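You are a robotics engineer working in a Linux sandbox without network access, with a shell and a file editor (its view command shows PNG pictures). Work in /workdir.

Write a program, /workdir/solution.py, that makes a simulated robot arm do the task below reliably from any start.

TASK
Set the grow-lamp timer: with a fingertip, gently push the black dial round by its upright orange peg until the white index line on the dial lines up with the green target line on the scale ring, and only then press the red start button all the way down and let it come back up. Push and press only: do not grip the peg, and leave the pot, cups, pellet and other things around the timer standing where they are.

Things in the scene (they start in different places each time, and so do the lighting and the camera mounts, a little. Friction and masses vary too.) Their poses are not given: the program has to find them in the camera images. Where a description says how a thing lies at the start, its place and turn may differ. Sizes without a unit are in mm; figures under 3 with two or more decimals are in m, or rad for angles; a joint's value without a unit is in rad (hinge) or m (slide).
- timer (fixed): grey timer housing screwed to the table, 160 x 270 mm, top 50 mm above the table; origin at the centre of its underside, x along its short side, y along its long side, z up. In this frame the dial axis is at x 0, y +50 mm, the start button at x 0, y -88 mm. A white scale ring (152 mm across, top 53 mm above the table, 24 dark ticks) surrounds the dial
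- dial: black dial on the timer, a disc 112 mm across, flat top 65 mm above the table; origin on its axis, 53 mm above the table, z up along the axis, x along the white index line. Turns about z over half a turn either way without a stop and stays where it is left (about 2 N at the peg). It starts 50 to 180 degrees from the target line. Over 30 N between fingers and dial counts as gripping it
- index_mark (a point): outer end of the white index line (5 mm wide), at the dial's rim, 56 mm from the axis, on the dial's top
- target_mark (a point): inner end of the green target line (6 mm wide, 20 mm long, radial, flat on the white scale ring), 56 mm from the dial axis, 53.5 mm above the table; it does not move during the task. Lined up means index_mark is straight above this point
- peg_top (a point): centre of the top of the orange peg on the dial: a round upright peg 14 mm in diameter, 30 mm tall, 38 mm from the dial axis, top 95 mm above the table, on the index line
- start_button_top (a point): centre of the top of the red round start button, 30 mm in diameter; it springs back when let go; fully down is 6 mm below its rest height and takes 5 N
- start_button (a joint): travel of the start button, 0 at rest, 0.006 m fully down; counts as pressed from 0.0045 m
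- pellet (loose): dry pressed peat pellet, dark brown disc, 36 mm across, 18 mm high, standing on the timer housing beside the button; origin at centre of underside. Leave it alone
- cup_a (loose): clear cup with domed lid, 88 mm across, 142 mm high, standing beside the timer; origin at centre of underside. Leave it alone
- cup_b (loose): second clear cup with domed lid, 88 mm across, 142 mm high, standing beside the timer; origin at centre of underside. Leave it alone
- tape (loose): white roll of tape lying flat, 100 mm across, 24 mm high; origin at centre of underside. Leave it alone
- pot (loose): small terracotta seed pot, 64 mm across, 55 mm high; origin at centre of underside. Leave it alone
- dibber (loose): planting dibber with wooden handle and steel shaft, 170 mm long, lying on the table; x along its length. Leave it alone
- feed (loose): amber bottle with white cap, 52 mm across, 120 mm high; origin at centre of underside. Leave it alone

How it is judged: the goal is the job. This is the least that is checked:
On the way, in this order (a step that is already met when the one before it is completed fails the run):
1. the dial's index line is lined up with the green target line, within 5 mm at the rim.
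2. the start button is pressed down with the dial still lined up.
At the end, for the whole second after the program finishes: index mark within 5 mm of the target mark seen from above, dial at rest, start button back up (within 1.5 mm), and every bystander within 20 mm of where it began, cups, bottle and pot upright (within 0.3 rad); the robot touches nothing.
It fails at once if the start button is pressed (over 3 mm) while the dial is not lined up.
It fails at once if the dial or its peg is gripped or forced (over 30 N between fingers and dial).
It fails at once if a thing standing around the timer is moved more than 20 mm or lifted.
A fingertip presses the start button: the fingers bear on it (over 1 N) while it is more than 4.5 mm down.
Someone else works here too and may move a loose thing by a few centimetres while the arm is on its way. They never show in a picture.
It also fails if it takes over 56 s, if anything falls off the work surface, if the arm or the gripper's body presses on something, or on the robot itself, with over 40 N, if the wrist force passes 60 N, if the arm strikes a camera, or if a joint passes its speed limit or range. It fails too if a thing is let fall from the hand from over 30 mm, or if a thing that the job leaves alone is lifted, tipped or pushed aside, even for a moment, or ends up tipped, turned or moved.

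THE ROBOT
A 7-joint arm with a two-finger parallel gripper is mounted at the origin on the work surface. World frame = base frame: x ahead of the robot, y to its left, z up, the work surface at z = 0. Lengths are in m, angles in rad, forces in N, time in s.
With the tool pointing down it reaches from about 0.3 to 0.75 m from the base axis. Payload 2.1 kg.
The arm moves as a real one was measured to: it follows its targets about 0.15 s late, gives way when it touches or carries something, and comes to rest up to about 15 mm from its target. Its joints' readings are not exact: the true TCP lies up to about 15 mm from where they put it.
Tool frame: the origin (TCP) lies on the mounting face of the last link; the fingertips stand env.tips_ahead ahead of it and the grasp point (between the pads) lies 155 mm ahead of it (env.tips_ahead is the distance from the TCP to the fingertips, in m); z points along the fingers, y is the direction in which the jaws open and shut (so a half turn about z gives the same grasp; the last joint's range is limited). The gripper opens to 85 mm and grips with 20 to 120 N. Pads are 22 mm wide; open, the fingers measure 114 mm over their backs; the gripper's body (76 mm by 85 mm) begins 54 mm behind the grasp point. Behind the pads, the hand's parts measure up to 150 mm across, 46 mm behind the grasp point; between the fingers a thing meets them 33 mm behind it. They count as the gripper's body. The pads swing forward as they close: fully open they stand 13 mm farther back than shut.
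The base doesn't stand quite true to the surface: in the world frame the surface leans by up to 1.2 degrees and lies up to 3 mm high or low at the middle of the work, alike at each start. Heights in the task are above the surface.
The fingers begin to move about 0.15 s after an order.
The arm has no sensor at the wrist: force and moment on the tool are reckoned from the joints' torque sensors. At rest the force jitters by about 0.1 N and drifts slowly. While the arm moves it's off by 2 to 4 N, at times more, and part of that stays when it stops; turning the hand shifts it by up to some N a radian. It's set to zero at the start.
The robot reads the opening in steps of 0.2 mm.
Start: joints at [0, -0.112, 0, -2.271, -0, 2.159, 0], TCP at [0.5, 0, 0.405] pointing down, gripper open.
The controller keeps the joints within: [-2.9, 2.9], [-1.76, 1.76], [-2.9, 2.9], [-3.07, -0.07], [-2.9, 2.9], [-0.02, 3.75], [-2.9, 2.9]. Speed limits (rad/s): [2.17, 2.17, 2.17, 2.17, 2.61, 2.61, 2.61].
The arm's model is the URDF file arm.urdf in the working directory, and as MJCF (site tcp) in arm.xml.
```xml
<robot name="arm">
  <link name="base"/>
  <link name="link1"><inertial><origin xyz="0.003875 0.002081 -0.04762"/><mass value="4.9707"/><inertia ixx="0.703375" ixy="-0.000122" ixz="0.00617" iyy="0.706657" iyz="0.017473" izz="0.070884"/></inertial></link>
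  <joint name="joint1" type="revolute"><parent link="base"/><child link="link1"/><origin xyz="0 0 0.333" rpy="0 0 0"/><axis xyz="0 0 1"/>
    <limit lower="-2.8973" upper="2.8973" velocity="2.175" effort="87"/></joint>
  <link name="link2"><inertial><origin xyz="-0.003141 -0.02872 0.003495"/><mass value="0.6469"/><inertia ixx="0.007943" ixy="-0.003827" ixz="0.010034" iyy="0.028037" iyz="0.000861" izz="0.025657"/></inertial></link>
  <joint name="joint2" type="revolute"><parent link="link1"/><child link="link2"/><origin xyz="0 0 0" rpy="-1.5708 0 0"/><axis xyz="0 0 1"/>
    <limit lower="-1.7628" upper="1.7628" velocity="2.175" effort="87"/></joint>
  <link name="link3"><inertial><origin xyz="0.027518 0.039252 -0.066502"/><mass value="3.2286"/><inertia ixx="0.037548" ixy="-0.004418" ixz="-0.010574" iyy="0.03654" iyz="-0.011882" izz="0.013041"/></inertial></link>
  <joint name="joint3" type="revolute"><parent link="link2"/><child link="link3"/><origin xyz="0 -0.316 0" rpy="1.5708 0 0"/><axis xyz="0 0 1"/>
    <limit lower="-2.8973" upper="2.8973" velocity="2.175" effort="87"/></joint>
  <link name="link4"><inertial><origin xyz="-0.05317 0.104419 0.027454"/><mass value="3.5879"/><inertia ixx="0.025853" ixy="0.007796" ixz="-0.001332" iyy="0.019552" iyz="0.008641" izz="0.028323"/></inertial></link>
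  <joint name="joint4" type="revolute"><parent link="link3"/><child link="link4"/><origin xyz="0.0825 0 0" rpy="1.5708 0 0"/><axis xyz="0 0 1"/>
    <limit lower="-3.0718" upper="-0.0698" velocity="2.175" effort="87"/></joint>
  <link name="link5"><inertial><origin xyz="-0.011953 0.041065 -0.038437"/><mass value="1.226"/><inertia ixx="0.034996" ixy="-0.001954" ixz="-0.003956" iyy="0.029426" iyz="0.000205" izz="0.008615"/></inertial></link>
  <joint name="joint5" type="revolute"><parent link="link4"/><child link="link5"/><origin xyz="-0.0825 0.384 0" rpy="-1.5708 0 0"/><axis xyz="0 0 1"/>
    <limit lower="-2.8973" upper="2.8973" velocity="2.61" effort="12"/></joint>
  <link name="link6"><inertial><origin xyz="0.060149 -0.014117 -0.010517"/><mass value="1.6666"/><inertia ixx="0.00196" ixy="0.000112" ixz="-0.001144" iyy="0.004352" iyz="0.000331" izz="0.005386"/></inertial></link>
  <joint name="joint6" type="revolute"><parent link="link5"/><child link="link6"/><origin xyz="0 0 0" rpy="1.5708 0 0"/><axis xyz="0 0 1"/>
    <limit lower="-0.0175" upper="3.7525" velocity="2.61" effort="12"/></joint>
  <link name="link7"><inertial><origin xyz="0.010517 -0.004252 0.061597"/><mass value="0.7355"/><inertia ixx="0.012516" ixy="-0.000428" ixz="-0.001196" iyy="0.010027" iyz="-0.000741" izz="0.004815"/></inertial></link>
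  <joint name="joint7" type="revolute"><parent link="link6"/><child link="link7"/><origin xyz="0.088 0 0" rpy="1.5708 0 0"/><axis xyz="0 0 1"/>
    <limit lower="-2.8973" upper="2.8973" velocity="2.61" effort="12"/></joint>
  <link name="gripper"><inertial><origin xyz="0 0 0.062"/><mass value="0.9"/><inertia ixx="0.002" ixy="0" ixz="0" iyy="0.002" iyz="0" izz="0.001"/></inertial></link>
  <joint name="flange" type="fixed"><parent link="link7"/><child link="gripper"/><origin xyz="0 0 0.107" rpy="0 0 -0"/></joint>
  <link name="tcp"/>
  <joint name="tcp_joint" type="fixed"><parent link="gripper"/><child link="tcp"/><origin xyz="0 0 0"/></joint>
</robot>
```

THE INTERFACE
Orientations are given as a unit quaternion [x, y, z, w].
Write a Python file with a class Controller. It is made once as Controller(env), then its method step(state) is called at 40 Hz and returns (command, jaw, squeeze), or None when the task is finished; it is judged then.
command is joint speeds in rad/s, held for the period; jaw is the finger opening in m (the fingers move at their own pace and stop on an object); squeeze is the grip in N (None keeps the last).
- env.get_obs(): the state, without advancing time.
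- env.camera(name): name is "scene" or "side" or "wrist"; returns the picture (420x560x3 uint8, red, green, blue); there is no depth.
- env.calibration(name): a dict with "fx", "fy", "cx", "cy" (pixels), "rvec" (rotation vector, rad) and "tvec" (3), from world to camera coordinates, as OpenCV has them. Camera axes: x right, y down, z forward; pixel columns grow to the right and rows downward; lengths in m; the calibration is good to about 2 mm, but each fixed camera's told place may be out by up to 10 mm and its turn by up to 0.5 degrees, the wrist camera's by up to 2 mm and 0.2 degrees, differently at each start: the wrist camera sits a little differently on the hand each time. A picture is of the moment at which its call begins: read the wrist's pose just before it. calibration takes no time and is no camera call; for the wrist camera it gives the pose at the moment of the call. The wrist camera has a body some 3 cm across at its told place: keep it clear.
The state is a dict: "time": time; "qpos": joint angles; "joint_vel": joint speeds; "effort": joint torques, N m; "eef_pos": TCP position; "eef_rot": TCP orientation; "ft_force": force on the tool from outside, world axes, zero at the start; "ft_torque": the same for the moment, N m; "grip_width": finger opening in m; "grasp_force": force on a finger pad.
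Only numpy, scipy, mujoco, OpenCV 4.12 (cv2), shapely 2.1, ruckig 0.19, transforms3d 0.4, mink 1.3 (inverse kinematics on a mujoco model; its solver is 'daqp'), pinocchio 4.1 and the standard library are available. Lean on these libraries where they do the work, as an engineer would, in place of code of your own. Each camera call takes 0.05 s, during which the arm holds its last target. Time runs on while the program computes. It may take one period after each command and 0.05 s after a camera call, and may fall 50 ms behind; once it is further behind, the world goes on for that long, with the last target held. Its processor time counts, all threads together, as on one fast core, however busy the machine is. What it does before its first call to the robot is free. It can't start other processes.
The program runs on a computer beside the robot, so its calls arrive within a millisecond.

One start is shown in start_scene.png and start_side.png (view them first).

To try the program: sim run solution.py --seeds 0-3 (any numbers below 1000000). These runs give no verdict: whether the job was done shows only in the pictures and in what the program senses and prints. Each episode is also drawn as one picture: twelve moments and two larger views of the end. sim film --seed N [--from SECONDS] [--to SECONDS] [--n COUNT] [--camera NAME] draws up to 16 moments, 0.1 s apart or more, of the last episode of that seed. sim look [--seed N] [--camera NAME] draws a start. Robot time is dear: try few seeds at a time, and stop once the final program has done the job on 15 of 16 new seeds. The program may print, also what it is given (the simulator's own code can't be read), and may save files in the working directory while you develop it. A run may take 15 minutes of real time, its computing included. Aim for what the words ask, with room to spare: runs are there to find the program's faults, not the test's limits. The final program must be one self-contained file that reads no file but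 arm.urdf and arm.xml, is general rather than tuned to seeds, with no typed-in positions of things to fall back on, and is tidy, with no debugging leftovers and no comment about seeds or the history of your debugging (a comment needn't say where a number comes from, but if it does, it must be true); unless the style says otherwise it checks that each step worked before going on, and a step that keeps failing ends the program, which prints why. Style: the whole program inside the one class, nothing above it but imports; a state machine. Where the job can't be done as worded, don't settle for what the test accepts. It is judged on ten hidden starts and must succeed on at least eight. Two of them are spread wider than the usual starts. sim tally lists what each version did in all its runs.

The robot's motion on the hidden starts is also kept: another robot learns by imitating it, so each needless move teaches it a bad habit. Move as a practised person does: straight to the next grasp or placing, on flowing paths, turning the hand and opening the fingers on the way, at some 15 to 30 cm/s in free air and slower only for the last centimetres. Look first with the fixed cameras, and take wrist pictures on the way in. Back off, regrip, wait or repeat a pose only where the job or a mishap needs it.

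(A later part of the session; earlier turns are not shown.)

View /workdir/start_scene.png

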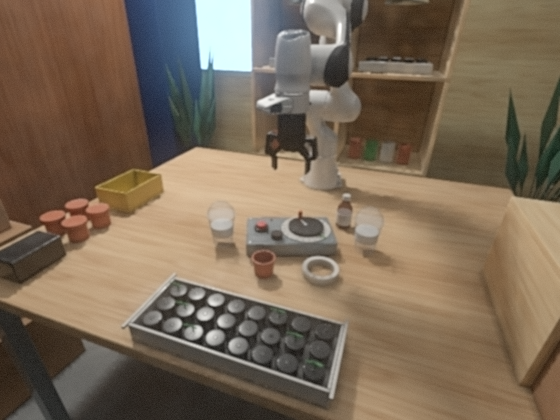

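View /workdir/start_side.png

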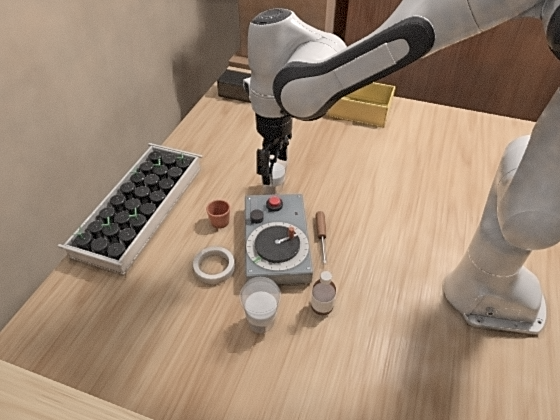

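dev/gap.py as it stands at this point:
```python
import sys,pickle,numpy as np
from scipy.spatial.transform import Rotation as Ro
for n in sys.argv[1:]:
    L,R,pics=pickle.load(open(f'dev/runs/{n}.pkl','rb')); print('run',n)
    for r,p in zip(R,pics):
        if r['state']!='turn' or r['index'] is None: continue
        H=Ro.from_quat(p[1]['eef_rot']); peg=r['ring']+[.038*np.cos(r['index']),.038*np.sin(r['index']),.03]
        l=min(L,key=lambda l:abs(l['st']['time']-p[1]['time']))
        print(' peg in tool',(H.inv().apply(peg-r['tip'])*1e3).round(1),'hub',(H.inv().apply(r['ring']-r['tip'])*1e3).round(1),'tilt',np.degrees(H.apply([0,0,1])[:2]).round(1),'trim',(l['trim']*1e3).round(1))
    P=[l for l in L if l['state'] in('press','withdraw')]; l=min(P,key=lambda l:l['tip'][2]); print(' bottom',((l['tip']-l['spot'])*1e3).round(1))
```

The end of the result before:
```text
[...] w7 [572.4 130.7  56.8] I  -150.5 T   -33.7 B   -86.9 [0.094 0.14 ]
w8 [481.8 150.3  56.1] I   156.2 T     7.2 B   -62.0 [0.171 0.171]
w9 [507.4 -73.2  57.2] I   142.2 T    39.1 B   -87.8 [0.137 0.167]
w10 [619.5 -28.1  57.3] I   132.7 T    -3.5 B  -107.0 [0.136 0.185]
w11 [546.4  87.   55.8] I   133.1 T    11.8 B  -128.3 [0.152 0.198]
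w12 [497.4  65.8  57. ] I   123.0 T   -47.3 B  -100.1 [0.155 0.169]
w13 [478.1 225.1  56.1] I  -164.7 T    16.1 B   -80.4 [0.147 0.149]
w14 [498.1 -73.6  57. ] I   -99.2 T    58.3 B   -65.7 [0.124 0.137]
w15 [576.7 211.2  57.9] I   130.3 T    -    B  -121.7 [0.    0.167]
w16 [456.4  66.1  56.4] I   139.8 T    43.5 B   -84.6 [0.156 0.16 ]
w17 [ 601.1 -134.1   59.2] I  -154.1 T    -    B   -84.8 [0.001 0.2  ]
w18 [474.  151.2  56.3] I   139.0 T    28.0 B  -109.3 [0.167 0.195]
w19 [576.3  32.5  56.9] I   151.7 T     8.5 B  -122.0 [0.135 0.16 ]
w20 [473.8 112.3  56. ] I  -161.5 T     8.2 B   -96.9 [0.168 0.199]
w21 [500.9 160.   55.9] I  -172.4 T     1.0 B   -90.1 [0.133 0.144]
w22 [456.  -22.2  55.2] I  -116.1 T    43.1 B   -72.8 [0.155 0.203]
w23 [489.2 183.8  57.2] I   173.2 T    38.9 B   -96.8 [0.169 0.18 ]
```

```bash
cd /workdir && sim run dev/logged.py --seeds 13-15; sim run dev/logged.py --seeds 17
```

```text
seed 13: ran (10.32 s)
  peaks (forces smoothed over 0.04 s; joint_speed as a share of its limit): {'wrist_N': 16.06, 'joint_speed': 0.49}
  printed:
    The dial is set and the start button has been pressed.
    log 2 look@0.00 reach@0.00 turn@1.90 leave@5.55 carry@5.95 press@7.38 withdraw@8.07 done@8.97
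    0.00 look   [475.5 234.3  52.3] pred    -   I -167.7 T   13.6 B  -78.2
    0.05 look   [474.2 229.7  52.6] pred    -   I -164.6 T   14.5 B  -82.7
    0.10 look   [478.1 225.1  56.1] pred    -   I -164.7 T   16.1 B  -80.4
    1.00 reach  [479.2 227.1  56.1] pred    -   I -164.7 T   16.1 B  -80.4
    1.57 reach  [483.1 228.7  58.9] pred    -   I    -   T   16.3 B  -80.6
    3.77 turn   [485.8 233.   59. ] pred  113.7 I  120.4 T   16.3 B  -80.6
    4.70 turn   [488.1 231.4  58.5] pred   50.6 I   54.3 T   16.3 B  -80.6
    5.15 turn   [488.5 230.4  58.1] pred   28.0 I   29.7 T   16.3 B  -80.6
    5.35 turn   [488.5 230.   57.9] pred   20.2 I   20.6 T   16.3 B  -80.6
    6.17 carry  [489.2 230.   58. ] pred   16.3 I   16.3 T   16.3 B  -80.6
    6.65 carry  [487.8 229.6  58.1] pred   16.3 I   16.9 T   15.9 B  -80.6
seed 14: ran (11.87 s)
  peaks (forces smoothed over 0.04 s; joint_speed as a share of its limit): {'wrist_N': 14.37, 'joint_speed': 0.4}
  printed:
    The dial's setting could not be checked: moving to a better view.
    The dial is set and the start button has been pressed.
    log 3 look@0.00 reach@0.00 turn@1.50 leave@4.88 carry@5.28 survey@5.97 carry@7.35 press@8.82 withdraw@9.62 done@10.53
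    0.00 look   [494.5 -61.2  52.1] pred    -   I    -   T   56.8 B  -62.4
    0.05 look   [494.8 -65.7  52.5] pred    -   I  -99.3 T   57.2 B  -66.2
    0.10 look   [498.1 -73.6  57. ] pred    -   I  -99.2 T   58.3 B  -65.7
    0.75 reach  [496.9 -72.9  56.7] pred    -   I  -99.4 T   58.4 B  -65.9
    1.18 reach  [493.9 -71.1  55.4] pred    -   I    -   T   58.4 B  -65.9
    3.25 turn   [492.  -73.1  54.5] pred  -26.3 I    -   T   58.4 B  -65.3
    4.17 turn   [493.6 -74.1  54.8] pred   33.4 I    -   T   58.4 B  -65.3
    4.45 turn   [494.1 -74.1  54.9] pred   51.1 I    -   T   58.4 B  -65.3
    5.50 carry  [494.3 -74.9  55. ] pred   58.4 I    -   T   58.4 B  -64.3
    5.97 carry  [492.9 -75.7  55. ] pred   58.4 I    -   T   58.4 B  -64.3
    7.35 survey [496.1 -73.7  56.4] pred    -   I   57.1 T   58.3 B  -64.3
    7.62 carry  [496.1 -73.6  56.4] pred   58.3 I   57.2 T   58.4 B  -64.3
    8.10 carry  [494.2 -75.6  55.5] pred   58.4 I   57.2 T   58.3 B  -64.9
seed 15: ran (13.2 s)
  peaks (forces smoothed over 0.04 s; joint_speed as a share of its limit): {'wrist_N': 14.87, 'joint_speed': 0.83}
  printed:
    The dial's setting could not be checked: moving to a better view.
    The dial is set and the start button has been pressed.
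    log 4 look@0.00 reach@0.00 turn@2.33 leave@6.17 carry@6.58 survey@7.28 carry@8.65 press@10.12 withdraw@10.95 done@11.85
    0.00 look   [579.  220.2  52. ] pred    -   I  129.3 T  -64.1 B -121.5
    0.05 look   [570.7 224.4  51.9] pred    -   I    -   T  -65.0 B -129.1
    0.10 look   [576.7 211.2  57.9] pred    -   I  130.4 T  -65.0 B -121.7
    1.23 reach  [580.8 215.4  58.5] pred    -   I  132.4 T  -62.8 B -123.0
    1.98 reach  [585.6 218.2  59.1] pred    -   I    -   T  -62.8 B -123.0
    4.12 turn   [582.6 217.7  60.2] pred -150.2 I    -   T  -62.8 B -123.0
    5.03 turn   [581.8 214.9  59.2] pred  -89.6 I    -   T  -62.8 B -122.6
    5.35 turn   [581.8 214.   58.9] pred  -71.1 I    -   T  -62.8 B -122.3
    6.80 carry  [582.1 213.4  60.5] pred  -62.8 I    -   T  -63.0 B -122.3
    7.28 carry  [580.1 211.6  59.8] pred  -63.0 I    -   T  -63.0 B -122.2
    8.65 survey [586.3 209.8  59.2] pred    -   I  -64.6 T  -63.4 B -122.2
    8.93 carry  [586.1 209.7  58.9] pred  -63.4 I  -64.7 T  -63.4 B -122.2
    9.40 carry  [581.9 206.9  60.5] pred  -63.4 I  -62.6 T  -62.3 B -121.9
seed 13 drawn, picture: /workdir/pics/film_8_13.png
seed 14 drawn, picture: /workdir/pics/film_8_14.png
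seed 15 drawn, picture: /workdir/pics/film_8_15.png
3 run
seed 17: ran (14.77 s)
  peaks (forces smoothed over 0.04 s; joint_speed as a share of its limit): {'wrist_N': 13.53, 'joint_speed': 0.44}
  printed:
    The dial is -3.0 degrees off the line.
    The dial's setting could not be checked: moving to a better view.
    The dial is set and the start button has been pressed.
    log 5 look@0.00 reach@0.00 turn@1.60 leave@4.33 carry@4.72 reach@5.42 turn@6.42 leave@7.78 carry@8.18 survey@8.88 carry@10.25 press@11.72 withdraw@12.53 done@13.43
    0.00 look   [ 601.9 -128.    51.9] pred    -   I -159.1 T  -27.8 B  -82.4
    0.05 look   [ 592.4 -135.3   53. ] pred    -   I -155.2 T  -28.0 B  -82.4
    0.10 look   [ 601.1 -134.1   59.1] pred    -   I -154.1 T  -28.0 B  -84.9
    0.80 reach  [ 600.1 -133.4   58.6] pred    -   I -153.8 T  -28.0 B  -84.9
    1.27 reach  [ 597.8 -133.6   57.2] pred    -   I    -   T  -28.0 B  -84.9
    3.10 turn   [ 593.7 -135.8   55.6] pred  -96.3 I    -   T  -28.0 B  -85.3
    3.90 turn   [ 593.5 -138.4   55.1] pred  -47.3 I    -   T  -28.0 B  -84.4
    4.12 turn   [ 593.7 -139.    55.2] pred  -32.7 I    -   T  -28.0 B  -84.2
    4.95 carry  [ 593.6 -139.5   55.2] pred  -28.0 I    -   T  -26.9 B  -84.2
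    5.42 carry  [ 592.6 -140.    54.5] pred  -26.9 I  -29.9 T  -26.9 B  -84.2
    5.83 reach  [ 590.8 -138.9   52.8] pred    -   I    -   T  -26.9 B  -83.9
    6.08 reach  [ 592.4 -139.4   54.4] pred    -   I    -   T  -26.9 B  -84.2
    7.05 turn   [ 593.5 -139.    55.1] pred  -35.8 I    -   T  -26.9 B  -84.2
    8.40 carry  [ 593.9 -139.8   55.2] pred  -26.9 I    -   T  -27.0 B  -84.1
    8.88 carry  [ 592.9 -140.4   54.8] pred  -27.0 I    -   T  -27.0 B  -84.1
    10.25 survey [ 597.5 -142.1   56.8] pred    -   I  -29.6 T  -27.2 B  -84.1
    10.53 carry  [ 597.5 -142.    56.7] pred  -27.2 I  -29.6 T  -27.2 B  -84.1
    11.00 carry  [ 595.4 -142.5   55.8] pred  -27.2 I  -29.4 T  -27.1 B  -84.2
seed 17 drawn, picture: /workdir/pics/film_9_17.png
1 run
```

```bash
cd /workdir && python - <<'E'
import pickle,cv2,numpy as np
o=[]
for n in (2,3,4,5):
    L,R,pics=pickle.load(open(f'/workdir/dev/runs/{n}.pkl','rb'))
    k=[i for i,r in enumerate(R) if r['state']=='carry'][0]
    o.append(np.hstack([cv2.resize(p[3][180:330,160:440],None,fx=1.7,fy=1.7,interpolation=cv2.INTER_CUBIC) for p in [pics[5],pics[k-1],pics[k],pics[k+1]]]))
cv2.imwrite('/workdir/dev/o2.png',np.vstack(o)[...,::-1])
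E
python dev/gap.py 2 3 4 5
```

View /workdir/dev/o2.png

```text
run 2
 peg in tool [17.5  0.5 -6.1] hub [25.3 37.7 23.9] tilt [-0.2 -0.1] trim [3.2 2.  2.8]
 peg in tool [17.8  1.8 -5.5] hub [15.5 39.8 24.4] tilt [0.2 0.1] trim [ 3.4 -1.5  1.4]
 peg in tool [17.8  2.3 -5.3] hub [13.1 40.2 24.4] tilt [0.3 0.2] trim [ 2.1 -2.7  0.7]
 peg in tool [17.9  2.7 -5.2] hub [10.9 40.3 24.5] tilt [0.4 0.2] trim [ 1.4 -2.7  0.5]
 bottom [-2.   0.8 -6.1]
run 3
 bottom [-1.3 -0.6 -5.8]
run 4
 bottom [ 1.8  0.5 -8.6]
run 5
 bottom [-0.4  0.7 -6.2]
```

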